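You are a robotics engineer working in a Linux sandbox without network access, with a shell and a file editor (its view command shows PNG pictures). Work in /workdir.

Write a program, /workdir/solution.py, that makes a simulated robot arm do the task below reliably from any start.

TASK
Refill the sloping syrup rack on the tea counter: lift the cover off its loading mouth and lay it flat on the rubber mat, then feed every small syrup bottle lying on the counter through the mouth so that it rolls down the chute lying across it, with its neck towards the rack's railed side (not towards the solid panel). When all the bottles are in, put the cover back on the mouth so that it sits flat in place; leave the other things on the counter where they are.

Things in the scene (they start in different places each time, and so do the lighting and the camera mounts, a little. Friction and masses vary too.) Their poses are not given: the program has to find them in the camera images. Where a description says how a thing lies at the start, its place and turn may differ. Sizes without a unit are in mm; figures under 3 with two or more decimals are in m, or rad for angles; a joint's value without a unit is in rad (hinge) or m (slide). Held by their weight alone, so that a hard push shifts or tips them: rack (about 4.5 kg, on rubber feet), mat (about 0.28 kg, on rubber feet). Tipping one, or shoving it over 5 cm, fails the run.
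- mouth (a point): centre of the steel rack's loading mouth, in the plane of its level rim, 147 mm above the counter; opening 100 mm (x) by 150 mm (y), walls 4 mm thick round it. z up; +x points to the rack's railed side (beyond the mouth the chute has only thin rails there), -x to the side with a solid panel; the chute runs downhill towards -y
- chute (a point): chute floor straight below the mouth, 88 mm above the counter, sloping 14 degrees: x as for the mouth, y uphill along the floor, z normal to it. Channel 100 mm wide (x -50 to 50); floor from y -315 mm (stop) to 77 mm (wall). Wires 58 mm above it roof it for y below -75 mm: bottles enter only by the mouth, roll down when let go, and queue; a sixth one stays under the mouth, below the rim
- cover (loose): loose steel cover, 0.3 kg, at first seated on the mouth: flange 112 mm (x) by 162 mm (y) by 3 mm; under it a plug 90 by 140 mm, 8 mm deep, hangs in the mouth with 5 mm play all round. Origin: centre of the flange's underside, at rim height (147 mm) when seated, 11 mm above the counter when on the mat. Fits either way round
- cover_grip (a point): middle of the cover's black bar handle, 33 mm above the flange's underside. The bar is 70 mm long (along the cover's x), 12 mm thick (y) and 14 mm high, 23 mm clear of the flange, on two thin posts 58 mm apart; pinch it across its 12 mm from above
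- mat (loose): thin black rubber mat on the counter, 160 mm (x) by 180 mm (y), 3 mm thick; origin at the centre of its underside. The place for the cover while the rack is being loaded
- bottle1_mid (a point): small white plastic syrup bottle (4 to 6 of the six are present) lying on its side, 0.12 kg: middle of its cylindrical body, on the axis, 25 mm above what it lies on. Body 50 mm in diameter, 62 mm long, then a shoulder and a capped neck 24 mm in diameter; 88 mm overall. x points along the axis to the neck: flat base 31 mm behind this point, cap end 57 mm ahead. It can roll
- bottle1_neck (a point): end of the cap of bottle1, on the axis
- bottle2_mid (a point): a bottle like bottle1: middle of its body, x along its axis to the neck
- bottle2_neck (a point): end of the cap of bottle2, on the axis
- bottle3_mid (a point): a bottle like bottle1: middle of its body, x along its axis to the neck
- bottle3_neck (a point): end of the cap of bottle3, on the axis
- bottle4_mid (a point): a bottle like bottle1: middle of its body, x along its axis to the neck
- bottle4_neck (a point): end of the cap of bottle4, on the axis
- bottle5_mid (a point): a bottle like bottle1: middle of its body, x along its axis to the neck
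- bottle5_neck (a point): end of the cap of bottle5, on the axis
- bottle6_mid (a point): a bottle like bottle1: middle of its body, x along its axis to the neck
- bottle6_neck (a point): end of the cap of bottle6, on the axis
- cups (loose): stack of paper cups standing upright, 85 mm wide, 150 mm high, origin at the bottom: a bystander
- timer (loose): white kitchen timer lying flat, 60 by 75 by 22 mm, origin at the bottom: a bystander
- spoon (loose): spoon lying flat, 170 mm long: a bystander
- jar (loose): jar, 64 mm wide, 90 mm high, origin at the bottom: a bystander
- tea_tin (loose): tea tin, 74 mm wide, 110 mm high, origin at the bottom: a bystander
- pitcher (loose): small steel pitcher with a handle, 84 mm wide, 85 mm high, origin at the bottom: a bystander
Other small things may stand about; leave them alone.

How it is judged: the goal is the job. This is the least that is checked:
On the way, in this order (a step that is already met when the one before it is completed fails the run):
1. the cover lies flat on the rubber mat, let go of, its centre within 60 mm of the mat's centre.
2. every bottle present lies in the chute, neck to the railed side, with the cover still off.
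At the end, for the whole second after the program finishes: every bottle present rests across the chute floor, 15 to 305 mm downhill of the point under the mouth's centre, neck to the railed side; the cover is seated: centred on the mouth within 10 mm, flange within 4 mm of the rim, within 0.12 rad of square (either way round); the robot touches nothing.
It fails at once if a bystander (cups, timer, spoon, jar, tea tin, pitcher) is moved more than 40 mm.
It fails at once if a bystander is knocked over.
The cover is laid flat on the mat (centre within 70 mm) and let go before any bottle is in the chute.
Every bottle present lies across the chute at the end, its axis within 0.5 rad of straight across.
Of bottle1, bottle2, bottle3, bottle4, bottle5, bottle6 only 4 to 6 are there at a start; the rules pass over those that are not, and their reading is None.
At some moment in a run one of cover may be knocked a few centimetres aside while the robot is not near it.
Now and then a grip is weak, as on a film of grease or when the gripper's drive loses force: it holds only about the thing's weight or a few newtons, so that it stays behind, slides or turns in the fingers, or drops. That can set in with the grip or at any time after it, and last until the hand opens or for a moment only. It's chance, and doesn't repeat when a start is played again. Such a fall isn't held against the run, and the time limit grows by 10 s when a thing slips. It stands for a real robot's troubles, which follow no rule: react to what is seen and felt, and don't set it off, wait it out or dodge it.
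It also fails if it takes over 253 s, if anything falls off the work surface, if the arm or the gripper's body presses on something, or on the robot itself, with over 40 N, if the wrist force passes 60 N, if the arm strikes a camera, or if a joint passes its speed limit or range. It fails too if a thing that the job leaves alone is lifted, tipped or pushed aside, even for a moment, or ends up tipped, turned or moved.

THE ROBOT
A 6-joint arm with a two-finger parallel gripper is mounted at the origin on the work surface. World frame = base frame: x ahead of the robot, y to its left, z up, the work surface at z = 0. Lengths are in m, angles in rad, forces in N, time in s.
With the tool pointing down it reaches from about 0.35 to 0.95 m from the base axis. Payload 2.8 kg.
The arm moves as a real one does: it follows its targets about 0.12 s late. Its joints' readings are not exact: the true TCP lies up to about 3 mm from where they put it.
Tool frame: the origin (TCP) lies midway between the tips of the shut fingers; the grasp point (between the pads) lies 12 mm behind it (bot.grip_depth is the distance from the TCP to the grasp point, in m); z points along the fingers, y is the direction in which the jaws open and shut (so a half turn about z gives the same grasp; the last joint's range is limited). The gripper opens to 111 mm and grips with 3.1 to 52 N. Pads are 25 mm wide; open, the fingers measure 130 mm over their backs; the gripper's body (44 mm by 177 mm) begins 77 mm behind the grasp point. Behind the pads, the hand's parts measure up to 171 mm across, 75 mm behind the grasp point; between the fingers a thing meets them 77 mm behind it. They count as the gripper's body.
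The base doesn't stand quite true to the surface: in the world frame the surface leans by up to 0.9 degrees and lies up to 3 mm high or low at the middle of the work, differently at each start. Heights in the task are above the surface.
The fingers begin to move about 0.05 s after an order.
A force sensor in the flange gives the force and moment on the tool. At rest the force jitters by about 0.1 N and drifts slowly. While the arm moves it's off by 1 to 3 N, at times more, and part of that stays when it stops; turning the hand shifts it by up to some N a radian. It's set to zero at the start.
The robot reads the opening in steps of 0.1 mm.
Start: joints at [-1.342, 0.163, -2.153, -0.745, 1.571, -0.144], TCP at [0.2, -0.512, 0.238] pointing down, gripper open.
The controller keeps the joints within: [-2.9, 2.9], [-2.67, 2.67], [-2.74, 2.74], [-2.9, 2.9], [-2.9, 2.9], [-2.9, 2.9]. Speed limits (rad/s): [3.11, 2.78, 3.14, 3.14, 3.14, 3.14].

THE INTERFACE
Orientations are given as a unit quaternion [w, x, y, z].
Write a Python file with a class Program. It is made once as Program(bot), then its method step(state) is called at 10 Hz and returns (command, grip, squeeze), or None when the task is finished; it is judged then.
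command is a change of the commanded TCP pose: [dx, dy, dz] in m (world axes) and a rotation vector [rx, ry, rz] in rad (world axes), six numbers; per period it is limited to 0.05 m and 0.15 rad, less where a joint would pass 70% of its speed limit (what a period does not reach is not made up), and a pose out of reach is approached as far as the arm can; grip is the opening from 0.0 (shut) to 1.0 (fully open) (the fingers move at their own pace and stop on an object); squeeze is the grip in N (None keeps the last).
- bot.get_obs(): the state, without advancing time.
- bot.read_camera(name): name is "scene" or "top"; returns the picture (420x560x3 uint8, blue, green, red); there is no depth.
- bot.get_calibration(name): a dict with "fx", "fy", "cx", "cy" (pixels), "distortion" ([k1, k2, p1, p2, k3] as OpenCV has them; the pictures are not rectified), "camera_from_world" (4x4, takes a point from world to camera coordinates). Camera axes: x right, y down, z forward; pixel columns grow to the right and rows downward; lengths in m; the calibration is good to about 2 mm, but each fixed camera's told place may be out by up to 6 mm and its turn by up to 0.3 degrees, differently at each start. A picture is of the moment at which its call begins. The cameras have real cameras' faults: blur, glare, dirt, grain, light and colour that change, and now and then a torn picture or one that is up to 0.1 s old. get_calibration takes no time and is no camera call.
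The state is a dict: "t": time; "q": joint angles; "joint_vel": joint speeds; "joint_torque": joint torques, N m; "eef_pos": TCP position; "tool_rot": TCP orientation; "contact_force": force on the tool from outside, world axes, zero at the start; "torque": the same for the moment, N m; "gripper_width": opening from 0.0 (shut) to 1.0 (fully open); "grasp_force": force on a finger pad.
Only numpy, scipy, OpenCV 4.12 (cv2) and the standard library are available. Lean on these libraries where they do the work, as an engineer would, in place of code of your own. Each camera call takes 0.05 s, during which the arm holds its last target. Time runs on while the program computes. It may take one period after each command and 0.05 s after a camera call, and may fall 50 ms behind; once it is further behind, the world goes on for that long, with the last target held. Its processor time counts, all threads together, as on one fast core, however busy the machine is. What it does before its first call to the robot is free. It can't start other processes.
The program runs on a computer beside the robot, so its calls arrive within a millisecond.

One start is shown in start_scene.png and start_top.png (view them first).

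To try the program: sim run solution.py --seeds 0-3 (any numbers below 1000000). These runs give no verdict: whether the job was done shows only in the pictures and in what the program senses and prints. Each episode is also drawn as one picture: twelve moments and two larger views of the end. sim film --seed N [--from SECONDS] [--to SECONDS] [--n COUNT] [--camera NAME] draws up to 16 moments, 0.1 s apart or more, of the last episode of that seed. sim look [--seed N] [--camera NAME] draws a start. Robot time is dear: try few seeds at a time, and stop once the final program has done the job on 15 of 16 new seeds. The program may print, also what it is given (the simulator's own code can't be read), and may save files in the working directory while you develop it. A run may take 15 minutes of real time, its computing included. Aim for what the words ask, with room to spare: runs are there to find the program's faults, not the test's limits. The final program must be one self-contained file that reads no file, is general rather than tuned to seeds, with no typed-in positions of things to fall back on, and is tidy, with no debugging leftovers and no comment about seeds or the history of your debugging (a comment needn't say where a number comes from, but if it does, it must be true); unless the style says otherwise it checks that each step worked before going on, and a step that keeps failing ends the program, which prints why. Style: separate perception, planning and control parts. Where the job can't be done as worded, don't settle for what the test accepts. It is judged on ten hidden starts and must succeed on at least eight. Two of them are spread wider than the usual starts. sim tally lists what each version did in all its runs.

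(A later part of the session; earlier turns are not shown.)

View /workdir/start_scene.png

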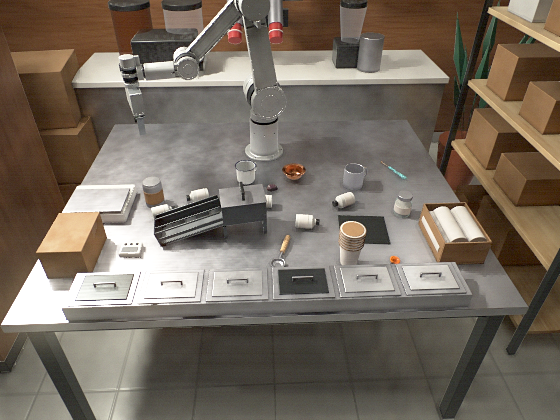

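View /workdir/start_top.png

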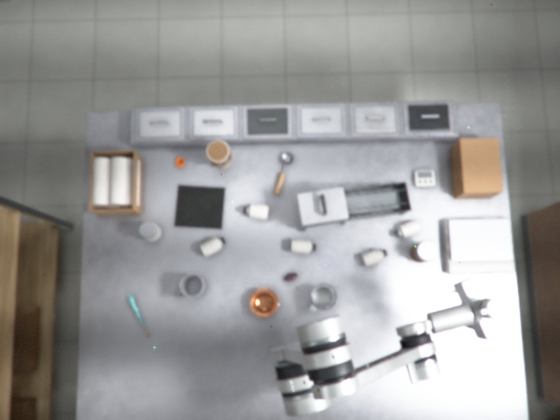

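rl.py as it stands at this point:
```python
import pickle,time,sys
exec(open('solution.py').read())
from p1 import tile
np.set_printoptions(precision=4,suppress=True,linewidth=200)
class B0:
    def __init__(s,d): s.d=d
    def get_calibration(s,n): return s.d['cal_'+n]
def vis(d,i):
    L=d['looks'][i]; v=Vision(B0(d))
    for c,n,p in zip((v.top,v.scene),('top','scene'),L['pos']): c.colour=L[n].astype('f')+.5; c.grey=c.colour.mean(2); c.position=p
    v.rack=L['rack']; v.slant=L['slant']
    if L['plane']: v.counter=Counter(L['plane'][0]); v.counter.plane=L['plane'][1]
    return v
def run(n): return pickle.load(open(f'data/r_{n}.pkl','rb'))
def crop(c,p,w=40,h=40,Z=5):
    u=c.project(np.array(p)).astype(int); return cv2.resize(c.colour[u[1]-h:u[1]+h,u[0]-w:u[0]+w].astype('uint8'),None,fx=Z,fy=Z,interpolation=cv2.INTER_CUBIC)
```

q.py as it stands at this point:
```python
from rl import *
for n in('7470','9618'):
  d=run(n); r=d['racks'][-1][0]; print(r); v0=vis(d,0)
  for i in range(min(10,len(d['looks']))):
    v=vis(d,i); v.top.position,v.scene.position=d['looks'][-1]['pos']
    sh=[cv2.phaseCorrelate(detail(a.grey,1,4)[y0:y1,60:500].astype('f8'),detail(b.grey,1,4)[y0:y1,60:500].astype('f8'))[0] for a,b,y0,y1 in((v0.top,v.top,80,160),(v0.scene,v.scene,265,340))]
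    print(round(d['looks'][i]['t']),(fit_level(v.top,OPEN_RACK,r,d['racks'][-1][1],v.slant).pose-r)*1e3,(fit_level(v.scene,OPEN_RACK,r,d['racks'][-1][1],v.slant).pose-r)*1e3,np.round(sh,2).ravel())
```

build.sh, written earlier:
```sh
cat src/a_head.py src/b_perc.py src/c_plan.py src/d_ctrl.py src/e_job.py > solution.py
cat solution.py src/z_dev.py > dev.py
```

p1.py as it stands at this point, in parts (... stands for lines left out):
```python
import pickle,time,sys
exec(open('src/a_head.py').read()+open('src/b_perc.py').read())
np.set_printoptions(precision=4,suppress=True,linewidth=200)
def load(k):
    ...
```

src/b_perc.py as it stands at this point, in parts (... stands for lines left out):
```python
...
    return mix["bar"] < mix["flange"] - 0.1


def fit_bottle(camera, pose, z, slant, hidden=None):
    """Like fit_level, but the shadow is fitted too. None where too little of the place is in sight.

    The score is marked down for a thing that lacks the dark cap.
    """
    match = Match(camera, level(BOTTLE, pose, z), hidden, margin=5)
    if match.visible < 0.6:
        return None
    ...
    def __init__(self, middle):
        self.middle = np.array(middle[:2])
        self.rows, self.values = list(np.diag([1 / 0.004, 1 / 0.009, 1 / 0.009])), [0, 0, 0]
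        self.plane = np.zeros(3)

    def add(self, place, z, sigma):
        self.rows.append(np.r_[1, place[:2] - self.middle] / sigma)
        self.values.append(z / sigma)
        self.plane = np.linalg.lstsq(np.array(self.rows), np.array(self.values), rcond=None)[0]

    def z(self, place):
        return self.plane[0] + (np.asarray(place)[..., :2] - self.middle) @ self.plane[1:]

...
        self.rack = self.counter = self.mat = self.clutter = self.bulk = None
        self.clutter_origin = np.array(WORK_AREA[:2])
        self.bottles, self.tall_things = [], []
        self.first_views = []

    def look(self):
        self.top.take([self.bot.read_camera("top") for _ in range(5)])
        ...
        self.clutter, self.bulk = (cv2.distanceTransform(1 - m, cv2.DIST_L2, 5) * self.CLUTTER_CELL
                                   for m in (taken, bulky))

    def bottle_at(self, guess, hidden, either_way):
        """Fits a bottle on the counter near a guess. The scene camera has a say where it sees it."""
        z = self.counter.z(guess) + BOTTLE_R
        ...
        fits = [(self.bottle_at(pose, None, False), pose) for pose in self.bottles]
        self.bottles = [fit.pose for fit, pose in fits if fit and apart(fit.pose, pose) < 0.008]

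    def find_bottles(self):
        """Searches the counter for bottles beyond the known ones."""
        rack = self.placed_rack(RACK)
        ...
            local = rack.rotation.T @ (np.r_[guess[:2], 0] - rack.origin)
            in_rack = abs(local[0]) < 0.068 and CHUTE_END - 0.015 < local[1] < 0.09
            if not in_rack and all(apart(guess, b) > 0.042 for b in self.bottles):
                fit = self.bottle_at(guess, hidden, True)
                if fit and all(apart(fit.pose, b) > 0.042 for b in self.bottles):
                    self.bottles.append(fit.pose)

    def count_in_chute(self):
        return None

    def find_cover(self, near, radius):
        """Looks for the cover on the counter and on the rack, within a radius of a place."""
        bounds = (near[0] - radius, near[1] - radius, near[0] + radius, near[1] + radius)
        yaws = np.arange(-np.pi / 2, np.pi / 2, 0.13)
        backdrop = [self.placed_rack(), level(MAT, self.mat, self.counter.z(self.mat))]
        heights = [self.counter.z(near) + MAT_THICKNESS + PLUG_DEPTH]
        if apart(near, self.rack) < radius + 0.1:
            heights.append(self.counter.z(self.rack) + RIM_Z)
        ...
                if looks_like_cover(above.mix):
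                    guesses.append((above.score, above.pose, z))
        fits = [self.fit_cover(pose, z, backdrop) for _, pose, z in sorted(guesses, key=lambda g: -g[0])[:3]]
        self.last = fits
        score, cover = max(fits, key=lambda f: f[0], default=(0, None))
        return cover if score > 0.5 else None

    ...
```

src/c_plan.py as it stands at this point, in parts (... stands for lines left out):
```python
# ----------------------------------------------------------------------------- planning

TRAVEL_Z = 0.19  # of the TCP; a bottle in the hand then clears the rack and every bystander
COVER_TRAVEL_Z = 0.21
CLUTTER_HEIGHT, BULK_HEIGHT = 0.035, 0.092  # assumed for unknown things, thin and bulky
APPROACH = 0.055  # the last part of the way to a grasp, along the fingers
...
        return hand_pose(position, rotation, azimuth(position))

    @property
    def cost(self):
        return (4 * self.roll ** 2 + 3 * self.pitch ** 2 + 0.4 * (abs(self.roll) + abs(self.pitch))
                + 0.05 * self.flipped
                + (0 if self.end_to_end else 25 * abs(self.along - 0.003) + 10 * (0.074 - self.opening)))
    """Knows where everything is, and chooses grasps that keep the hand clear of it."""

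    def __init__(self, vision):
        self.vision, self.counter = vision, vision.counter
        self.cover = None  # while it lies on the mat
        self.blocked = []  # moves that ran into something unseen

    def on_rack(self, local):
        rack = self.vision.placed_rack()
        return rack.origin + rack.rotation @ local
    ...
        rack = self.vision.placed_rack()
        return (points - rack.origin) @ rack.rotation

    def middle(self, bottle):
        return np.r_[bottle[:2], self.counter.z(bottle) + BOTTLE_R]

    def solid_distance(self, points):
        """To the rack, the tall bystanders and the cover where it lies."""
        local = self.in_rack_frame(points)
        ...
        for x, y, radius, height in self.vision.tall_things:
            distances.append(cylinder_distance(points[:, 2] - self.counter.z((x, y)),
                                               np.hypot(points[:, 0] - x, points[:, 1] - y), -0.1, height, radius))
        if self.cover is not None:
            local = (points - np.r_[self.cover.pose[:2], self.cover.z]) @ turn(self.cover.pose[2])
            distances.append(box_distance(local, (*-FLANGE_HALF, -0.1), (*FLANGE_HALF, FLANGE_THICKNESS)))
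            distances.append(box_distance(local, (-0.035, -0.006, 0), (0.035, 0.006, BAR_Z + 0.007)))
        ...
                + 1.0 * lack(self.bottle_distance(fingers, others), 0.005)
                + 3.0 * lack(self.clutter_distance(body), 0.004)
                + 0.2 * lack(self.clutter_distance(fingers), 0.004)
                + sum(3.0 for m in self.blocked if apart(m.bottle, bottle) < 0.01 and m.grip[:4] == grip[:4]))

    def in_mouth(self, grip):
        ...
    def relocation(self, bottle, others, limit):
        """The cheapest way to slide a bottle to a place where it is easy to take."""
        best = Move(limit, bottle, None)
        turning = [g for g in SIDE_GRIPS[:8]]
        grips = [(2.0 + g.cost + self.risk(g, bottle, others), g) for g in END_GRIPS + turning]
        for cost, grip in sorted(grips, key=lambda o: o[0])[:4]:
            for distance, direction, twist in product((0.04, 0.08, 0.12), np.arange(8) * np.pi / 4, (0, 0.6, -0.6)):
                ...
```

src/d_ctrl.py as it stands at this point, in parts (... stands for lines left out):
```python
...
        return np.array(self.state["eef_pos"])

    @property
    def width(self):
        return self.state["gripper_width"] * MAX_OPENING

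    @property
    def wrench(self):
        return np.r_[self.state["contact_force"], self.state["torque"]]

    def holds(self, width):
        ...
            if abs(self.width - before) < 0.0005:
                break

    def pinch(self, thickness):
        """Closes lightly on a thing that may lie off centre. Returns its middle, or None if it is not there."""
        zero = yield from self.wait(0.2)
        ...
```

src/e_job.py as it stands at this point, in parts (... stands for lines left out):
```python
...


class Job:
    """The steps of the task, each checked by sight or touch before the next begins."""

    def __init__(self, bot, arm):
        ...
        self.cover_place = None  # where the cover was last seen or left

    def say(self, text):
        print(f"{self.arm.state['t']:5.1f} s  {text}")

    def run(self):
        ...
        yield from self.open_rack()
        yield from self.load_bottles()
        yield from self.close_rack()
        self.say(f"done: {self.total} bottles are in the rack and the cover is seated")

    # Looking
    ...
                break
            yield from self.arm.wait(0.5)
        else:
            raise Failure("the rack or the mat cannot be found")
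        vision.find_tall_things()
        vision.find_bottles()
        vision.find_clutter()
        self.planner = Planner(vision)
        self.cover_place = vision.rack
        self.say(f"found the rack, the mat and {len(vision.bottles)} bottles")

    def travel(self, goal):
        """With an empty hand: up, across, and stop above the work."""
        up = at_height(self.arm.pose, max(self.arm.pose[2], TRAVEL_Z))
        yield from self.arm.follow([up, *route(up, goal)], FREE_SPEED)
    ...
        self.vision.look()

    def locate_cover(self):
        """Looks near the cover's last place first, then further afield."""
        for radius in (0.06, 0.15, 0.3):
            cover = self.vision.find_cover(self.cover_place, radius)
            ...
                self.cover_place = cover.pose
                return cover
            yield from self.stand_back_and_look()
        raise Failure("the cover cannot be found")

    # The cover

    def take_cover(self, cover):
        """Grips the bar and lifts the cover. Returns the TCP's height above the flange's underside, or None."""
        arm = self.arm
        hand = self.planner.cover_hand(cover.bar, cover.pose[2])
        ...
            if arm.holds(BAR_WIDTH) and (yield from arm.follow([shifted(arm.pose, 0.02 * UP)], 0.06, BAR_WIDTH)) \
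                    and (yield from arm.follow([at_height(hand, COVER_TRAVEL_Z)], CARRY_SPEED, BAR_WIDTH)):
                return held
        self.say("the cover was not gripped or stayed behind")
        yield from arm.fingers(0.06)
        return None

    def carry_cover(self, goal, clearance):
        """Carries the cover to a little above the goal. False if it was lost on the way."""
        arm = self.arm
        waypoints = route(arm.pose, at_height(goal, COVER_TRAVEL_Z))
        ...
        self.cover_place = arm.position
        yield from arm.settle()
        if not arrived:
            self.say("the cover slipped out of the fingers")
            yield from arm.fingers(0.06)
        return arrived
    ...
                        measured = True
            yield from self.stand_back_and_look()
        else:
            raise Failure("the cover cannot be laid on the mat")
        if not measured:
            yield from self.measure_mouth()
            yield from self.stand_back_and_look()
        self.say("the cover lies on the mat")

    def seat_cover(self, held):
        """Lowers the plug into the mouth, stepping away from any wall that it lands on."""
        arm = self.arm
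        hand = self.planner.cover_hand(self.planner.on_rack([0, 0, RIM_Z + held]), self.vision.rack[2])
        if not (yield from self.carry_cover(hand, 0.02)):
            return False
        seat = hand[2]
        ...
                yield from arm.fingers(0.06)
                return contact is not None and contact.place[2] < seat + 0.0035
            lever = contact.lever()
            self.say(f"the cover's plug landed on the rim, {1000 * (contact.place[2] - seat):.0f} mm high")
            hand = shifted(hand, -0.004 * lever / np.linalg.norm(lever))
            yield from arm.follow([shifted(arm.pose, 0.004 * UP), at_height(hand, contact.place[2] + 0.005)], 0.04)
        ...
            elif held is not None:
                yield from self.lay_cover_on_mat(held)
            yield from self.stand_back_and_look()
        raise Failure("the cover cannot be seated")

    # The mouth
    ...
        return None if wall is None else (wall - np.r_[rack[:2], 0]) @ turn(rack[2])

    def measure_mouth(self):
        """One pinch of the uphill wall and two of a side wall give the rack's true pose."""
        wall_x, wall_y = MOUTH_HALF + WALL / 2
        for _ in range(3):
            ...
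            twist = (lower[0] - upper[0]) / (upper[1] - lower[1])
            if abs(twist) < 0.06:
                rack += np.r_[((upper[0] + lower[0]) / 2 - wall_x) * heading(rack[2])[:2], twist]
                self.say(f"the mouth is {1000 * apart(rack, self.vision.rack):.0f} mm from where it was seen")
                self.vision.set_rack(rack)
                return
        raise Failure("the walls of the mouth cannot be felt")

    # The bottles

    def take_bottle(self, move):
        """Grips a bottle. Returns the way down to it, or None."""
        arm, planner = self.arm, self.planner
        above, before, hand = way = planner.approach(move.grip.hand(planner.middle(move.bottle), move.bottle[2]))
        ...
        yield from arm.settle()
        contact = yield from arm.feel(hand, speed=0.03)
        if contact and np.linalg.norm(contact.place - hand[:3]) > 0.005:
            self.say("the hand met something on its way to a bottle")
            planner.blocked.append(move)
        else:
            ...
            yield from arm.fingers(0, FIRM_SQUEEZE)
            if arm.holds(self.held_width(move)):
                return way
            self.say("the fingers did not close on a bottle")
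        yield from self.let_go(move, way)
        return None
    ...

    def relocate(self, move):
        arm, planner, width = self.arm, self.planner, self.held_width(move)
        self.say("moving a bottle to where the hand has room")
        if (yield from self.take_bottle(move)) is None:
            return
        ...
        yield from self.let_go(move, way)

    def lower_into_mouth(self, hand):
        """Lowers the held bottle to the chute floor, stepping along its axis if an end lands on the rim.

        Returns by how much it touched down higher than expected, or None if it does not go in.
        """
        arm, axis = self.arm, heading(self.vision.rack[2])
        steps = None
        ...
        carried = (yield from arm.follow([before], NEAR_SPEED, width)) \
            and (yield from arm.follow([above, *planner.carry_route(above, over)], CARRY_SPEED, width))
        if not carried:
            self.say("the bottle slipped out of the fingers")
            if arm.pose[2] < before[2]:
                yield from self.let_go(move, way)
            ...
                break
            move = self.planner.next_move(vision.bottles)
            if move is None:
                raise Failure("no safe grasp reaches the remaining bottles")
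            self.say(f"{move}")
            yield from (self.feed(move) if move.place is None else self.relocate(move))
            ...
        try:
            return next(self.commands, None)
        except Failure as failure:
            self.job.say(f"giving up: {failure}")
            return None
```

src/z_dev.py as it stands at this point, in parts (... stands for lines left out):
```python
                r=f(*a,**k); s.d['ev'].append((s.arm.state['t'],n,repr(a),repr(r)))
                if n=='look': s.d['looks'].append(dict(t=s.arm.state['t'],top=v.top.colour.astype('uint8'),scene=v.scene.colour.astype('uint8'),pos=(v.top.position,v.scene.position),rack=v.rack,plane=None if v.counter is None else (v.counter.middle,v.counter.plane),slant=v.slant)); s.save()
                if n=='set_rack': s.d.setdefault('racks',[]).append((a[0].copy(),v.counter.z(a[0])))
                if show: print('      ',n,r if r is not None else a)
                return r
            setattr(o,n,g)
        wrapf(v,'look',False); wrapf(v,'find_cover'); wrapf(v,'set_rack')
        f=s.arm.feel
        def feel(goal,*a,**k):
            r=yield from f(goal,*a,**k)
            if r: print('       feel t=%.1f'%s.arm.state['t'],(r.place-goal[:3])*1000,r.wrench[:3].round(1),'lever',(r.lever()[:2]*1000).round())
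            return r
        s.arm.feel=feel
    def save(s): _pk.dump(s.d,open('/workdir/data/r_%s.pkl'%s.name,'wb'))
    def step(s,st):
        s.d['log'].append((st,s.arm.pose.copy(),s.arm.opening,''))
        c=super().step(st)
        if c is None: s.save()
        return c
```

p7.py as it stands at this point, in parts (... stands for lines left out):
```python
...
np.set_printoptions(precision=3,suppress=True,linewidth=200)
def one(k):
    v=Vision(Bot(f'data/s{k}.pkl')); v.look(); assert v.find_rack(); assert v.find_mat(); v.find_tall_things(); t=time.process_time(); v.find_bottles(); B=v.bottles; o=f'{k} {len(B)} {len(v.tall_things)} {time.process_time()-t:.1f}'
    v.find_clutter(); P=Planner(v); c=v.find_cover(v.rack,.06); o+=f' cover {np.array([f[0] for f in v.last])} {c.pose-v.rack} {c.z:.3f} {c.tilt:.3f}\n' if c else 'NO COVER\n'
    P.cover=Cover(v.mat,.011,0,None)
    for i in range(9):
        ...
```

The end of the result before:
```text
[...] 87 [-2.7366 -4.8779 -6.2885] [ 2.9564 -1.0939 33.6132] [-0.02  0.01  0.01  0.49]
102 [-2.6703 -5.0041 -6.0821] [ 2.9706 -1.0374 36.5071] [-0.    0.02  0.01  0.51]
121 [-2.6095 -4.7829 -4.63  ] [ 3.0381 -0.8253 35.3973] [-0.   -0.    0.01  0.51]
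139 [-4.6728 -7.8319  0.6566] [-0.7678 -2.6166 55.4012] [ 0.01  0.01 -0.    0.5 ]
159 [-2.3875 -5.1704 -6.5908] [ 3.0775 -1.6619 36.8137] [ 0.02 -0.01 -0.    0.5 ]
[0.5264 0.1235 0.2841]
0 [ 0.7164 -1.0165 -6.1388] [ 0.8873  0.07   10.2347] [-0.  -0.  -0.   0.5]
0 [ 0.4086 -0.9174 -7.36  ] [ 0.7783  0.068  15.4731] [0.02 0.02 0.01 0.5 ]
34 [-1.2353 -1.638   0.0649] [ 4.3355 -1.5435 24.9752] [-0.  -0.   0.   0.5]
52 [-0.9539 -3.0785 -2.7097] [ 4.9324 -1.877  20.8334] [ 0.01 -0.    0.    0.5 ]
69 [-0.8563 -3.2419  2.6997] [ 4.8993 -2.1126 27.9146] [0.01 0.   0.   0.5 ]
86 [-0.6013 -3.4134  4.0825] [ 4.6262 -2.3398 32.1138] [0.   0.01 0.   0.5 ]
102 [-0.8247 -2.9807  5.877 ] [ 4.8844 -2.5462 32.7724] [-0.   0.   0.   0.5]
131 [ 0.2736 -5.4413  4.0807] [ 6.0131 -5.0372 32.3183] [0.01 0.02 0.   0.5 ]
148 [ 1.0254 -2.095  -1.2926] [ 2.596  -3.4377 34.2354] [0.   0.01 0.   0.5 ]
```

```bash
cd /workdir; python3 - <<'E'
s=open('src/b_perc.py').read()
def rep(a,b,n=1):
    global s
    assert s.count(a)>=1,a
    s=s.replace(a,b)
rep('def fit_bottle(camera, pose, z, slant, hidden=None):','def fit_bottle(camera, pose, z, slant, backdrop, hidden=None):')
rep('hidden, margin=5)','hidden, backdrop, margin=5)')
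rep('''        self.first_views = []
''','''        self.cover = None  # as last seen off the rack
        self.first_views, self.empty_chute = [], None
''')
a=s.index('    def bottle_at'); b=s.index('    def find_bottles')
s=s[:a]+'''    def backdrop(self):
        return [self.placed_rack(), level(MAT, self.mat, self.counter.z(self.mat))]

    def bottle_middle(self, pose):
        """Allows for a bottle that has come to lie on the mat or on the cover."""
        def on(other, half):
            return np.all(np.abs((pose - other) @ turn(other[2]))[:2] < half)

        z = self.counter.z(pose)
        if self.cover and on(self.cover.pose, FLANGE_HALF):
            z += MAT_THICKNESS + PLUG_DEPTH + FLANGE_THICKNESS
        elif on(self.mat, MAT_HALF):
            z += MAT_THICKNESS
        return np.r_[pose[:2], z + BOTTLE_R]

    def fit_bottle_from_above(self, guess):
        z = self.bottle_middle(guess)[2]
        fit = fit_bottle(self.top, guess, z, self.slant, self.backdrop())
        if fit and fit.score > 0.5 and apart(fit.pose, guess) > 0.003:
            fit = fit_bottle(self.top, fit.pose, z, self.slant, self.backdrop())
        return fit if fit and fit.score > 0.65 and fit.mix["body", 2] > 0.1 else None

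    def bottle_at(self, guess, hidden):
        """Tries a bottle both ways round near a guess. The scene camera has a say where it sees the place."""
        options = []
        for start in (guess, guess + np.r_[0.008 * heading(guess[2])[:2], np.pi]):
            above = self.fit_bottle_from_above(start)
            if above:
                z = self.bottle_middle(above.pose)[2]
                front = fit_bottle(self.scene, above.pose, z, self.slant, self.backdrop(), hidden)
                options.append((above.score + (0.2 * (front.score - 0.6) if front else 0), above.pose))
        score, pose = max(options, key=lambda o: o[0], default=(0, None))
        return pose if score > 0.78 else None

    def track_bottles(self):
        """Refreshes the poses of the bottles that still lie where they lay, and forgets the others."""
        fits = [(self.fit_bottle_from_above(pose), pose) for pose in self.bottles]
        self.bottles = [fit.pose for fit, pose in fits
                        if fit and apart(fit.pose, pose) < 0.006 and abs(fit.pose[2] - pose[2]) < 0.15]

'''+s[b:]
rep('''                fit = self.bottle_at(guess, hidden, True)
                if fit and all(apart(fit.pose, b) > 0.042 for b in self.bottles):
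                    self.bottles.append(fit.pose)

    def count_in_chute(self):
        return None
''','''                pose = self.bottle_at(guess, hidden)
                if pose is not None and all(apart(pose, b) > 0.042 for b in self.bottles):
                    self.bottles.append(pose)

    def chute_brightness(self):
        """For each place in the queue: the brightness at a bottle's base end, middle and cap, from above."""
        rack = self.placed_rack()
        ys = CHUTE_END + BOTTLE_R * (1 + 2 * np.arange(MOST_BOTTLES))
        points = on_chute([(x, y, 0.04) for y in ys for x in (-0.030, 0, 0.036)]) @ rack.rotation.T + rack.origin
        left, top, right, bottom = self.top.window(rack.corners, 60)
        picture = smooth(self.top.grey, 1.0) / np.median(self.top.grey[top:bottom, left:right])
        return map_coordinates(picture, self.top.project(points).T[::-1], order=1).reshape(-1, 3)

    def remember_empty_chute(self):
        self.empty_chute = self.chute_brightness()

    def read_chute(self):
        """Returns how many bottles queue in the chute, and how many of them seem to lie the wrong way round."""
        base, middle, cap = (self.chute_brightness() - self.empty_chute).T
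        queued = np.cumprod(middle > 0.15 * self.empty_chute[:, 1] + 0.03) > 0
        return int(queued.sum()), int(np.sum(queued & (cap > base + 0.2 * middle)))

    def cover_is_unmoved(self):
        cover = self.cover
        fit = fit_level(self.top, COVER, cover.pose, cover.z, self.slant, self.backdrop())
        return fit.score > 0.55 and looks_like_cover(fit.mix) and apart(fit.pose, cover.pose) < 0.006
''')
rep("        backdrop = [self.placed_rack(), level(MAT, self.mat, self.counter.z(self.mat))]\n        heights","        backdrop = self.backdrop()\n        heights")
rep("        self.last = fits\n","")
open('src/b_perc.py','w').write(s)

s=open('src/c_plan.py').read()
rep("        self.cover = None  # while it lies on the mat\n","")
rep('''    def middle(self, bottle):
        return np.r_[bottle[:2], self.counter.z(bottle) + BOTTLE_R]

''','')
rep("self.vision, self.counter = vision, vision.counter","self.vision, self.counter, self.middle = vision, vision.counter, vision.bottle_middle")
rep('''        if self.cover is not None:
            local = (points - np.r_[self.cover.pose[:2], self.cover.z]) @ turn(self.cover.pose[2])''','''        cover = self.vision.cover
        if cover:
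            z = self.counter.z(cover.pose) + MAT_THICKNESS + PLUG_DEPTH
            local = (points - np.r_[cover.pose[:2], z]) @ turn(cover.pose[2])''')
rep('''        turning = [g for g in SIDE_GRIPS[:8]]
''',''); rep("END_GRIPS + turning","END_GRIPS + SIDE_GRIPS[:8]")
open('src/c_plan.py','w').write(s)

s=open('src/d_ctrl.py').read()
rep('''    def pinch(self''','''    def grip(self, width, opening):
        """Grips firmly; a grip that feels weak is taken afresh. False if the thing is not between the fingers."""
        yield from self.fingers(0, FIRM_SQUEEZE)
        if self.holds(width) and self.state["grasp_force"] < FIRM_SQUEEZE / 2:
            yield from self.fingers(opening)
            yield from self.fingers(0)
        return self.holds(width)

    def pinch(self''')
open('src/d_ctrl.py','w').write(s)
E
cat > src/e_job.py <<'E'
# ----------------------------------------------------------------------------- job

ATTEMPTS = 5
COVER_OPENING = WALL_OPENING = 0.06


class Job:
    """The steps of the task, each checked by sight or touch before the next begins."""

    def __init__(self, bot, arm):
        self.arm, self.vision = arm, Vision(bot)
        self.planner = None
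        self.cover_place = None  # where the cover was last seen or left
        self.total = self.fed = self.lost = 0  # bottles: seen in all, let go on the chute floor, slipped

    def say(self, text):
        print(f"{self.arm.state['t']:5.1f} s  {text}")

    def run(self):
        yield from self.survey()
        yield from self.open_rack()
        yield from self.load_bottles()
        yield from self.close_rack()
        self.say(f"done: {self.total} bottles are in the rack and the cover is seated")

    # Looking

    def survey(self):
        vision = self.vision
        for _ in range(ATTEMPTS):
            vision.look()
            if vision.find_rack() and vision.find_mat():
                break
            yield from self.arm.wait(0.5)
        else:
            raise Failure("the rack or the mat cannot be found")
        vision.find_tall_things()
        vision.find_bottles()
        vision.find_clutter()
        self.planner, self.cover_place = Planner(vision), vision.rack
        yield from self.arm.wait(PERIOD)
        self.say(f"found the rack, the mat and {len(vision.bottles)} bottles")

    def travel(self, goal):
        """With an empty hand: up, across, and stop above the work."""
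        up = at_height(self.arm.pose, max(self.arm.pose[2], TRAVEL_Z))
        yield from self.arm.follow([up, *route(up, goal)], FREE_SPEED)

    def stand_back_and_look(self):
        if apart(self.arm.pose, PARK_PLACE) > 0.02:
            yield from self.travel(upright(PARK_PLACE, np.clip(self.arm.pose[5], -1.2, 0.2)))
        yield from self.arm.wait(0.2)
        self.vision.look()

    def locate_cover(self):
        """Looks near the cover's last place first, then further afield."""
        for radius in (0.09, 0.09, 0.17, 0.3):
            cover = self.vision.find_cover(self.cover_place, radius)
            if cover:
                self.cover_place = cover.pose
                return cover
            yield from self.stand_back_and_look()
        raise Failure("the cover cannot be found")

    # The cover

    def touch_flange(self, lowest):
        """With the open fingers beside the bar: the height of the flange's underside, or None."""
        contact = yield from self.arm.feel(at_height(self.arm.pose, lowest), speed=0.018)
        return contact.place[2] - FLANGE_THICKNESS if contact else None

    def leave_cover(self):
        yield from self.arm.fingers(COVER_OPENING)
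        yield from self.arm.follow([shifted(self.arm.pose, 0.06 * UP)], NEAR_SPEED)

    def take_cover(self, cover):
        """Grips the bar and lifts the cover. Returns the TCP's height above the flange's underside, or None."""
        arm, vision = self.arm, self.vision
        hand = self.planner.cover_hand(cover.bar, cover.pose[2])
        arm.opening = COVER_OPENING
        yield from self.travel(at_height(hand, COVER_TRAVEL_Z))
        yield from arm.follow([at_height(hand, min(cover.bar[2] + 0.022, COVER_TRAVEL_Z))], CARRY_SPEED)
        yield from arm.settle()
        underside = yield from self.touch_flange(cover.z - 0.015)
        if underside is not None and underside < cover.z + 0.022:
            if self.is_seated(cover) and not vision.counter.is_felt:
                vision.counter.add(vision.rack, underside - RIM_Z, 0.0004)
            yield from arm.follow([at_height(hand, underside + BAR_Z - GRIP_DEPTH - 0.003)], 0.08)
            for _ in range(3):
                bar = yield from arm.pinch(BAR_WIDTH)
                if bar is None or arm.holds(BAR_WIDTH):
                    break
                yield from arm.follow([np.r_[bar[:2], arm.pose[2:]]], 0.04)
            if (yield from arm.grip(BAR_WIDTH, 0.025)):
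                held, vision.cover = arm.position[2] - underside, None
                if (yield from arm.follow([shifted(arm.pose, 0.02 * UP)], 0.06, BAR_WIDTH)) \
                        and (yield from arm.follow([at_height(arm.pose, COVER_TRAVEL_Z)], CARRY_SPEED, BAR_WIDTH)):
                    return held
        self.say("the cover was not gripped or stayed behind")
        yield from self.leave_cover()
        return None

    def carry_cover(self, goal, clearance):
        """Carries the cover to a little above the goal. False if it was lost on the way."""
        arm = self.arm
        waypoints = route(arm.pose, at_height(goal, COVER_TRAVEL_Z))
        arrived = (yield from arm.follow(waypoints, CARRY_SPEED, BAR_WIDTH)) \
            and (yield from arm.follow([shifted(goal, clearance * UP)], NEAR_SPEED, BAR_WIDTH))
        self.cover_place = arm.position
        yield from arm.settle()
        if not arrived:
            self.say("the cover slipped out of the fingers")
            yield from self.leave_cover()
        return arrived

    def lay_cover_on_mat(self, held):
        """Returns the height of the counter under the mat as felt through the cover, or None."""
        hand = self.planner.mat_hand(held)
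        if not (yield from self.carry_cover(hand, 0.03)):
            return None
        contact = yield from self.arm.feel(shifted(hand, -0.016 * UP), speed=0.02, limit=2.5)
        kept = self.arm.holds(BAR_WIDTH)
        yield from self.leave_cover()
        return contact.place[2] - held - PLUG_DEPTH - MAT_THICKNESS if contact and kept else None

    def lies_flat(self, cover):
        return cover.tilt < 0.13 and cover.z - self.vision.counter.z(cover.pose) < 0.024

    def is_seated(self, cover):
        rack = self.vision.rack
        height = cover.z - self.vision.counter.z(rack)
        return apart(cover.pose, rack) < 0.0095 and abs(wrap(cover.pose[2] - rack[2], np.pi)) < 0.1 \
            and abs(height - RIM_Z) < 0.01

    def open_rack(self):
        vision, measured = self.vision, False
        for _ in range(ATTEMPTS + 1):
            cover = yield from self.locate_cover()
            if self.lies_flat(cover) and apart(cover.pose, vision.mat) < 0.04:
                vision.cover = cover
                break
            held = yield from self.take_cover(cover)
            z = None if held is None else (yield from self.lay_cover_on_mat(held))
            if z is not None and not measured:
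                if abs(z - vision.counter.z(vision.mat)) < 0.011:
                    vision.counter.add(vision.mat, z, 0.0015)
                yield from self.measure_mouth()
                measured = True
            yield from self.stand_back_and_look()
        else:
            raise Failure("the cover cannot be laid on the mat")
        if not measured:
            yield from self.measure_mouth()
            yield from self.stand_back_and_look()
            vision.cover = yield from self.locate_cover()
        self.say("the cover lies on the mat")

    def seat_cover(self, held):
        """Lowers the plug into the mouth, stepping away from any wall that it lands on.

        Returns whether the flange, once let go, is felt at the height of the rim.
        """
        arm, rim = self.arm, self.planner.on_rack(RIM_Z * UP)
        hand = self.planner.cover_hand(rim + held * UP, self.vision.rack[2])
        if not (yield from self.carry_cover(hand, 0.022)):
            return False
        seat = hand[2]
        for _ in range(3):
            contact = yield from arm.feel(at_height(hand, seat - 0.008), speed=0.015, limit=5.0)
            if contact is None or contact.place[2] < seat + 0.006 or not arm.holds(BAR_WIDTH):
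                break
            self.say("the cover's plug landed on the rim")
            lever = contact.lever()
            hand = shifted(hand, -0.005 * lever / np.linalg.norm(lever))
            clear = contact.place[2] + 0.006
            yield from arm.follow([at_height(arm.pose, clear), at_height(hand, clear)], 0.03)
        yield from arm.fingers(COVER_OPENING)
        underside = yield from self.touch_flange(rim[2] - 0.006)
        yield from self.leave_cover()
        return underside is not None and abs(underside - rim[2]) < 0.0022

    def close_rack(self):
        felt_seated = False
        for attempt in range(ATTEMPTS + 2):
            cover = yield from self.locate_cover()
            if felt_seated and self.is_seated(cover):
                return
            if attempt:
                self.say("the cover is not seated yet")
            on_mouth = apart(cover.pose, self.vision.rack) < 0.02 and cover.tilt < 0.15 and attempt % 2
            held = yield from self.take_cover(cover)
            felt_seated = False
            if held is not None and (self.lies_flat(cover) or on_mouth):
                felt_seated = yield from self.seat_cover(held)
            elif held is not None:
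                yield from self.lay_cover_on_mat(held)
            yield from self.stand_back_and_look()
        raise Failure("the cover cannot be seated")

    # The mouth

    def pinch_wall(self, rack, local, jaws_yaw):
        """Finds the middle of the wall near a point of the rim. Both are in the frame of the given rack pose."""
        arm = self.arm
        rim = np.r_[rack[:2], self.vision.counter.z(rack) + RIM_Z] + turn(rack[2]) @ [*local, 0]
        hand = upright(rim + 0.012 * UP, rack[2] + jaws_yaw)
        above = shifted(hand, 0.012 * UP)
        arm.opening = WALL_OPENING
        if apart(arm.pose, rack) > 0.15:
            yield from self.travel(at_height(hand, TRAVEL_Z))
        yield from arm.follow([at_height(arm.pose, max(arm.pose[2], above[2])), above, hand], NEAR_SPEED)
        yield from arm.settle()
        blocked = yield from arm.feel(at_height(hand, rim[2] - 0.012), speed=0.03)
        wall = None if blocked else (yield from arm.pinch(WALL))
        yield from arm.fingers(WALL_OPENING)
        return None if wall is None else (wall - np.r_[rack[:2], 0]) @ turn(rack[2])

    def measure_mouth(self):
        """One pinch of the uphill wall and two of a side wall give the rack's true pose."""
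        wall_x, wall_y = MOUTH_HALF + WALL / 2
        for offset in (0, -0.012, 0.012):
            rack = self.vision.rack + (offset, 0, 0)
            end = yield from self.pinch_wall(rack, (0, wall_y), 0)
            if end is None:
                continue
            rack[:2] += (end[1] - wall_y) * heading(rack[2] + np.pi / 2)[:2]
            quarter = np.copysign(np.pi / 2, azimuth(rack) - rack[2] - 0.15)
            upper = yield from self.pinch_wall(rack, (wall_x, 0.048), quarter)
            lower = yield from self.pinch_wall(rack, (wall_x, -0.048), quarter)
            if upper is None or lower is None:
                continue
            twist = (lower[0] - upper[0]) / (upper[1] - lower[1])
            if abs(twist) < 0.06:
                rack += np.r_[((upper[0] + lower[0]) / 2 - wall_x) * heading(rack[2])[:2], twist]
                self.say(f"the mouth is {1000 * apart(rack, self.vision.rack):.0f} mm from where it was seen")
                self.vision.set_rack(rack)
                yield from self.arm.follow([at_height(self.arm.pose, TRAVEL_Z)], NEAR_SPEED)
                return
        raise Failure("the walls of the mouth cannot be felt")

    # The bottles

    def take_bottle(self, move):
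        """Grips a bottle. Returns the way down to it, or None."""
        arm, planner = self.arm, self.planner
        above, before, hand = way = planner.approach(move.grip.hand(planner.middle(move.bottle), move.bottle[2]))
        arm.opening = move.grip.opening
        yield from self.travel(above)
        yield from arm.follow([before], CARRY_SPEED)
        yield from arm.settle()
        contact = yield from arm.feel(hand, speed=0.03)
        if contact and np.linalg.norm(contact.place - hand[:3]) > 0.005:
            self.say("the hand met something on its way to a bottle")
        else:
            if contact:
                yield from arm.follow([backed_off(arm.pose, 0.002)], FEEL_SPEED)
            if (yield from arm.grip(move.grip.width, move.grip.opening)):
                return way
            self.say("the fingers did not close on a bottle")
        planner.failed.append(move)
        yield from self.let_go(move, way)
        return None

    def let_go(self, move, way):
        """Opens the hand and backs out by the way it came."""
        above, before, _ = way
        yield from self.arm.fingers(move.grip.opening)
        yield from self.arm.follow([before, above] if self.arm.pose[2] < before[2] else [above], NEAR_SPEED)

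    def relocate(self, move):
        arm, planner = self.arm, self.planner
        self.say("moving a bottle to where the hand has room")
        if (yield from self.take_bottle(move)) is None:
            return
        way = planner.approach(move.grip.hand(planner.middle(move.place), move.place[2]))
        lift = 0.012 * UP
        if (yield from arm.follow([shifted(arm.pose, lift), shifted(way[-1], lift)], 0.08, move.grip.width)):
            yield from arm.feel(shifted(way[-1], -0.004 * UP), speed=0.02)
        else:
            self.say("the bottle slipped out of the fingers")
            self.lost += 1
            way = planner.approach(arm.pose)
        yield from self.let_go(move, way)

    def lay_back(self, move, way):
        """Puts a badly held bottle down where it was taken from."""
        arm, (above, before, grasp) = self.arm, way
        self.say("laying the bottle back")
        self.lost += 1
        if apart(arm.pose, above) > 0.02:
            start = at_height(arm.pose, TRAVEL_Z + 0.03)
            back = [*self.planner.carry_route(above, start)[-2::-1], above]
            yield from arm.follow([start, *(at_height(pose, start[2]) for pose in back)], CARRY_SPEED)
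        if arm.pose[2] > before[2]:
            yield from arm.follow([before], NEAR_SPEED)
        yield from arm.feel(backed_off(grasp, -0.003))
        yield from self.let_go(move, way)

    def lower_into_mouth(self, hand):
        """Lowers the held bottle to the chute floor, stepping along its axis if an end lands on the rim.

        Returns by how much it touched down higher than expected, or None if it does not go in.
        """
        arm, axis = self.arm, heading(self.vision.rack[2])
        base_on_rim = RIM_Z - CHUTE_Z
        cap_on_rim = base_on_rim - (BOTTLE_R - 0.012)
        way_out = 0
        for step in (0.006, 0.012, -0.006, -0.012, None):
            contact = yield from arm.feel(at_height(arm.pose, hand[2] - 0.008), speed=0.028)
            high = contact.place[2] - hand[2] if contact else -0.008
            if high < 0.016 or arm.width < 0.02:
                return high
            self.say(f"the bottle landed on something, {1000 * high:.0f} mm above the chute floor")
            if step is None or high < cap_on_rim - 0.012 or not arm.holds(2 * BOTTLE_R):
                return None
            way_out = way_out or (1 if high > (base_on_rim + cap_on_rim) / 2 else -1)
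            retry = at_height(shifted(hand, way_out * step * axis), hand[2] + base_on_rim + 0.009)
            yield from arm.follow([at_height(arm.pose, retry[2]), retry], 0.06)

    def feed(self, move):
        arm, planner, width = self.arm, self.planner, move.grip.width
        way = yield from self.take_bottle(move)
        if way is None:
            return
        above, before, _ = way
        hand = planner.in_mouth(move.grip)
        waypoints = [above, *planner.carry_route(above, at_height(hand, TRAVEL_Z))]
        if not ((yield from arm.follow([before], NEAR_SPEED, width))
                and (yield from arm.follow(waypoints, CARRY_SPEED, width))):
            self.say("the bottle slipped")
            yield from arm.wait(0.6)
            if arm.width > 0.008:
                yield from self.lay_back(move, way)
            else:
                self.lost += 1
                if arm.pose[2] < TRAVEL_Z - 0.02:
                    yield from self.let_go(move, way)
            return
        yield from arm.settle()
        high = yield from self.lower_into_mouth(hand)
        if high is None:
            yield from self.lay_back(move, way)
            return
        if not arm.holds(width):
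            self.say("the bottle slipped at the mouth")
            self.lost += 1
        else:
            self.fed += 1
            if abs(high) < 0.005:
                self.vision.counter.add(move.bottle, self.vision.counter.z(move.bottle) - high, 0.002)
        yield from arm.fingers(0.062)
        yield from arm.follow([backed_off(arm.pose, 0.07)], 0.1)

    def take_stock(self, thorough):
        """Brings the cover, the bottles on the counter and the queue up to date. Returns the number in the chute."""
        vision = self.vision
        if not vision.cover_is_unmoved():
            vision.cover = vision.find_cover(self.cover_place, 0.12) or vision.cover
            self.cover_place = vision.cover.pose
        vision.track_bottles()
        for again in (False, True, True):
            if again:
                yield from self.arm.wait(0.5)
                vision.look()
            queued, _ = vision.read_chute()
            if thorough or not vision.bottles or queued + len(vision.bottles) != self.total:
                vision.find_bottles()
            if queued + len(vision.bottles) >= max(self.total, FEWEST_BOTTLES):
                break
        self.total = min(max(self.total, queued + len(vision.bottles)), MOST_BOTTLES)
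        return queued

    def load_bottles(self):
        vision, planner = self.vision, self.planner
        vision.remember_empty_chute()
        queued = yield from self.take_stock(thorough=True)
        while True:
            bottles = [b for b in vision.bottles if planner.failures_at(b) < 3]
            if not bottles or queued == MOST_BOTTLES:
                break
            if self.lost > ATTEMPTS or len(planner.failed) > 2 * ATTEMPTS:
                raise Failure("the bottles keep getting away")
            move = planner.next_move(bottles)
            if move is None:
                raise Failure("no safe grasp reaches the remaining bottles")
            yield from (self.feed(move) if move.place is None else self.relocate(move))
            yield from self.stand_back_and_look()
            queued = yield from self.take_stock(thorough=False)
            self.say(f"{queued} in the chute, {len(vision.bottles)} on the counter")
        if vision.bottles and queued < MOST_BOTTLES:
            raise Failure("a bottle on the counter cannot be gripped")
        loaded = max(queued, self.fed)
        if loaded < FEWEST_BOTTLES or (self.lost and loaded < self.total):
            raise Failure("a bottle is neither in the chute nor to be seen on the counter")
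        if queued < loaded:
            self.say(f"warning: {loaded} bottles were let go on the chute floor, but only {queued} are seen queuing")
        if vision.read_chute()[1]:
            self.say("warning: a bottle in the chute seems to lie the wrong way round, out of reach")
        self.total = loaded


class Program:
    def __init__(self, bot):
        self.arm = Arm(bot.get_obs())
        self.job = Job(bot, self.arm)
        self.commands = self.job.run()

    def step(self, state):
        self.arm.state = state
        try:
            return next(self.commands, None)
        except Failure as failure:
            self.job.say(f"giving up: {failure}")
            return None
E
python3 - <<'E'
def rep(a,b,n=1):
    global s
    assert s.count(a)>=1,a
    s=s.replace(a,b)
s=open('src/c_plan.py').read()
rep("self.blocked = []  # moves that ran into something unseen","self.failed = []  # moves that ran into something or gripped nothing")
rep("in self.blocked","in self.failed")
rep('''    def on_rack(self''','''    def failures_at(self, bottle):
        return sum(apart(move.bottle, bottle) < 0.01 for move in self.failed)

    def on_rack(self''')
rep("sum(3.0 for m","sum(0.5 for m")
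rep('''    @property
    def cost(self):''','''    @property
    def width(self):
        return BOTTLE_TIP - BOTTLE_BASE if self.end_to_end else 2 * BOTTLE_R

    @property
    def cost(self):''')
rep("COVER_TRAVEL_Z = 0.21","COVER_TRAVEL_Z = 0.22")
open('src/c_plan.py','w').write(s)
s=open('src/b_perc.py').read()
rep('''        self.plane = np.zeros(3)
''','''        self.plane, self.is_felt = np.zeros(3), False
''')
rep('''rcond=None)[0]
''','''rcond=None)[0]
        self.is_felt = True
''')
open('src/b_perc.py','w').write(s)
s=open('src/z_dev.py').read()
rep("wrapf(v,'set_rack')","""wrapf(v,'set_rack')
        rc=v.read_chute
        def read_chute():
            r=rc(); b=v.chute_brightness(); print('       chute',r,((b-v.empty_chute)/v.empty_chute)[:,1].round(2),((b-v.empty_chute)@[1,0,-1]).round(2)); return r
        v.read_chute=read_chute
        nm=Planner.next_move
        def next_move(p,B):
            m=nm(p,B)
            if m: print('       move %.2f'%m.cost,m.bottle,np.array(m.grip,float).round(3),m.place)
            return m
        Planner.next_move=next_move""")
rep("print('      ',n,r if r is not None else a)","print('      ',n,a if r is None else (r.pose,round(float(r.z),4),round(float(r.tilt),3)))")
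open('src/z_dev.py','w').write(s)
E
sh build.sh; export OMP_NUM_THREADS=1; sed -i 's/{np.array(\[f\[0\] for f in v.last\])} //; s/P.cover=/v.cover=/' p7.py; python3 p7.py 0 16
cat > q.py <<'E'
from rl import *
for n in('7470','9618'):
  d=run(n); v=vis(d,2); v.remember_empty_chute(); e=v.empty_chute
  for i in range(2,7):
    v=vis(d,i); v.empty_chute=e; b=v.chute_brightness(); print(v.read_chute(),((b-e)/e)[:,1].round(2),((b-e)@[1,0,-1]).round(2))
E
python3 q.py
```

```text
0 4 2 3.1 cover [0.001 0.001 0.025] 0.147 0.031
   2.35 [ 0.541 -0.048  1.776] [-0.093 -0.049] [ 1.     0.    -0.175  0.     0.013  0.106] [ 0.461 -0.048  1.776] 3.34
1 6 2 3.4 cover [-0.001  0.001 -0.012] 0.145 0.054
2 5 2 3.6 cover [-0.     0.     0.001] 0.144 0.083
   2.34 [0.42  0.09  0.691] [-0.104  0.102] [1.    0.    0.    0.    0.013 0.106] [0.392 0.118 0.091] 2.37
3 4 2 2.9 cover [ 0.     0.001 -0.001] 0.147 0.040
4 5 2 3.6 cover [ 0.     0.    -0.012] 0.145 0.038
5 6 2 3.5 cover [0.    0.    0.013] 0.146 0.028
6 6 2 3.0 cover [0.001 0.001 0.042] 0.147 0.099
   0.44 [ 0.476 -0.437 -0.882] [-0.146 -0.452] [ 0.     0.    -0.122  0.175  0.003  0.062] None 0.41
   0.54 [ 0.471 -0.08   1.802] [-0.14  -0.095] [ 0.     0.    -0.244  0.     0.003  0.074] None 0.25
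7 4 2 2.9 cover [-0.001  0.    -0.003] 0.147 0.012
8 6 2 3.4 cover [ 0.    -0.     0.003] 0.145 0.026
   0.49 [ 0.445  0.059 -0.75 ] [-0.111  0.051] [ 0.     0.     0.    -0.175 -0.01   0.074] None 0.21
9 5 2 3.2 cover [-0.     0.001  0.019] 0.146 0.020
   0.54 [ 0.553 -0.071 -1.978] [-0.127 -0.102] [0.    0.    0.122 0.175 0.014 0.074] None 0.26
10 4 2 3.4 cover [ 0.002 -0.001  0.025] 0.143 0.096
11 5 2 3.2 cover [-0.     0.    -0.001] 0.146 0.019
12 5 2 3.2 cover [ 0.001 -0.    -0.012] 0.145 0.039
13 4 2 3.1 cover [-0.     0.     0.012] 0.145 0.023
14 5 2 3.5 cover [ 0.     0.001 -0.024] 0.146 0.039
15 5 2 2.9 cover [-0.     0.    -0.003] 0.145 0.052

(0, 0) [0. 0. 0. 0. 0. 0.] [0. 0. 0. 0. 0. 0.]
(1, 0) [ 2.08 -0.04  0.01  0.   -0.    0.  ] [ 0.71 -0.03  0.01  0.    0.   -0.  ]
(2, 0) [ 2.09  1.08 -0.06 -0.01  0.   -0.01] [ 0.74  0.64 -0.03  0.01  0.02 -0.  ]
(3, 0) [ 2.09  1.09  1.14 -0.01 -0.   -0.  ] [ 0.72  0.62  0.67 -0.02  0.01 -0.  ]
(3, 0) [ 2.09  1.09  1.15 -0.01  0.   -0.  ] [ 0.72  0.62  0.67 -0.02  0.   -0.  ]
(0, 0) [0. 0. 0. 0. 0. 0.] [0. 0. 0. 0. 0. 0.]
(1, 0) [ 1.86 -0.06  0.01 -0.   -0.   -0.01] [ 0.72 -0.02  0.01 -0.   -0.   -0.  ]
(2, 0) [ 1.85  0.82 -0.08 -0.   -0.   -0.01] [ 0.59  0.77 -0.02  0.02  0.   -0.  ]
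(3, 0) [ 1.87  0.84  0.87 -0.07 -0.   -0.01] [ 0.61  0.75  0.83 -0.02  0.   -0.  ]
(4, 0) [ 1.86  0.84  0.85  0.98 -0.06 -0.01] [ 0.61  0.77  0.83  0.74 -0.03  0.  ]
```

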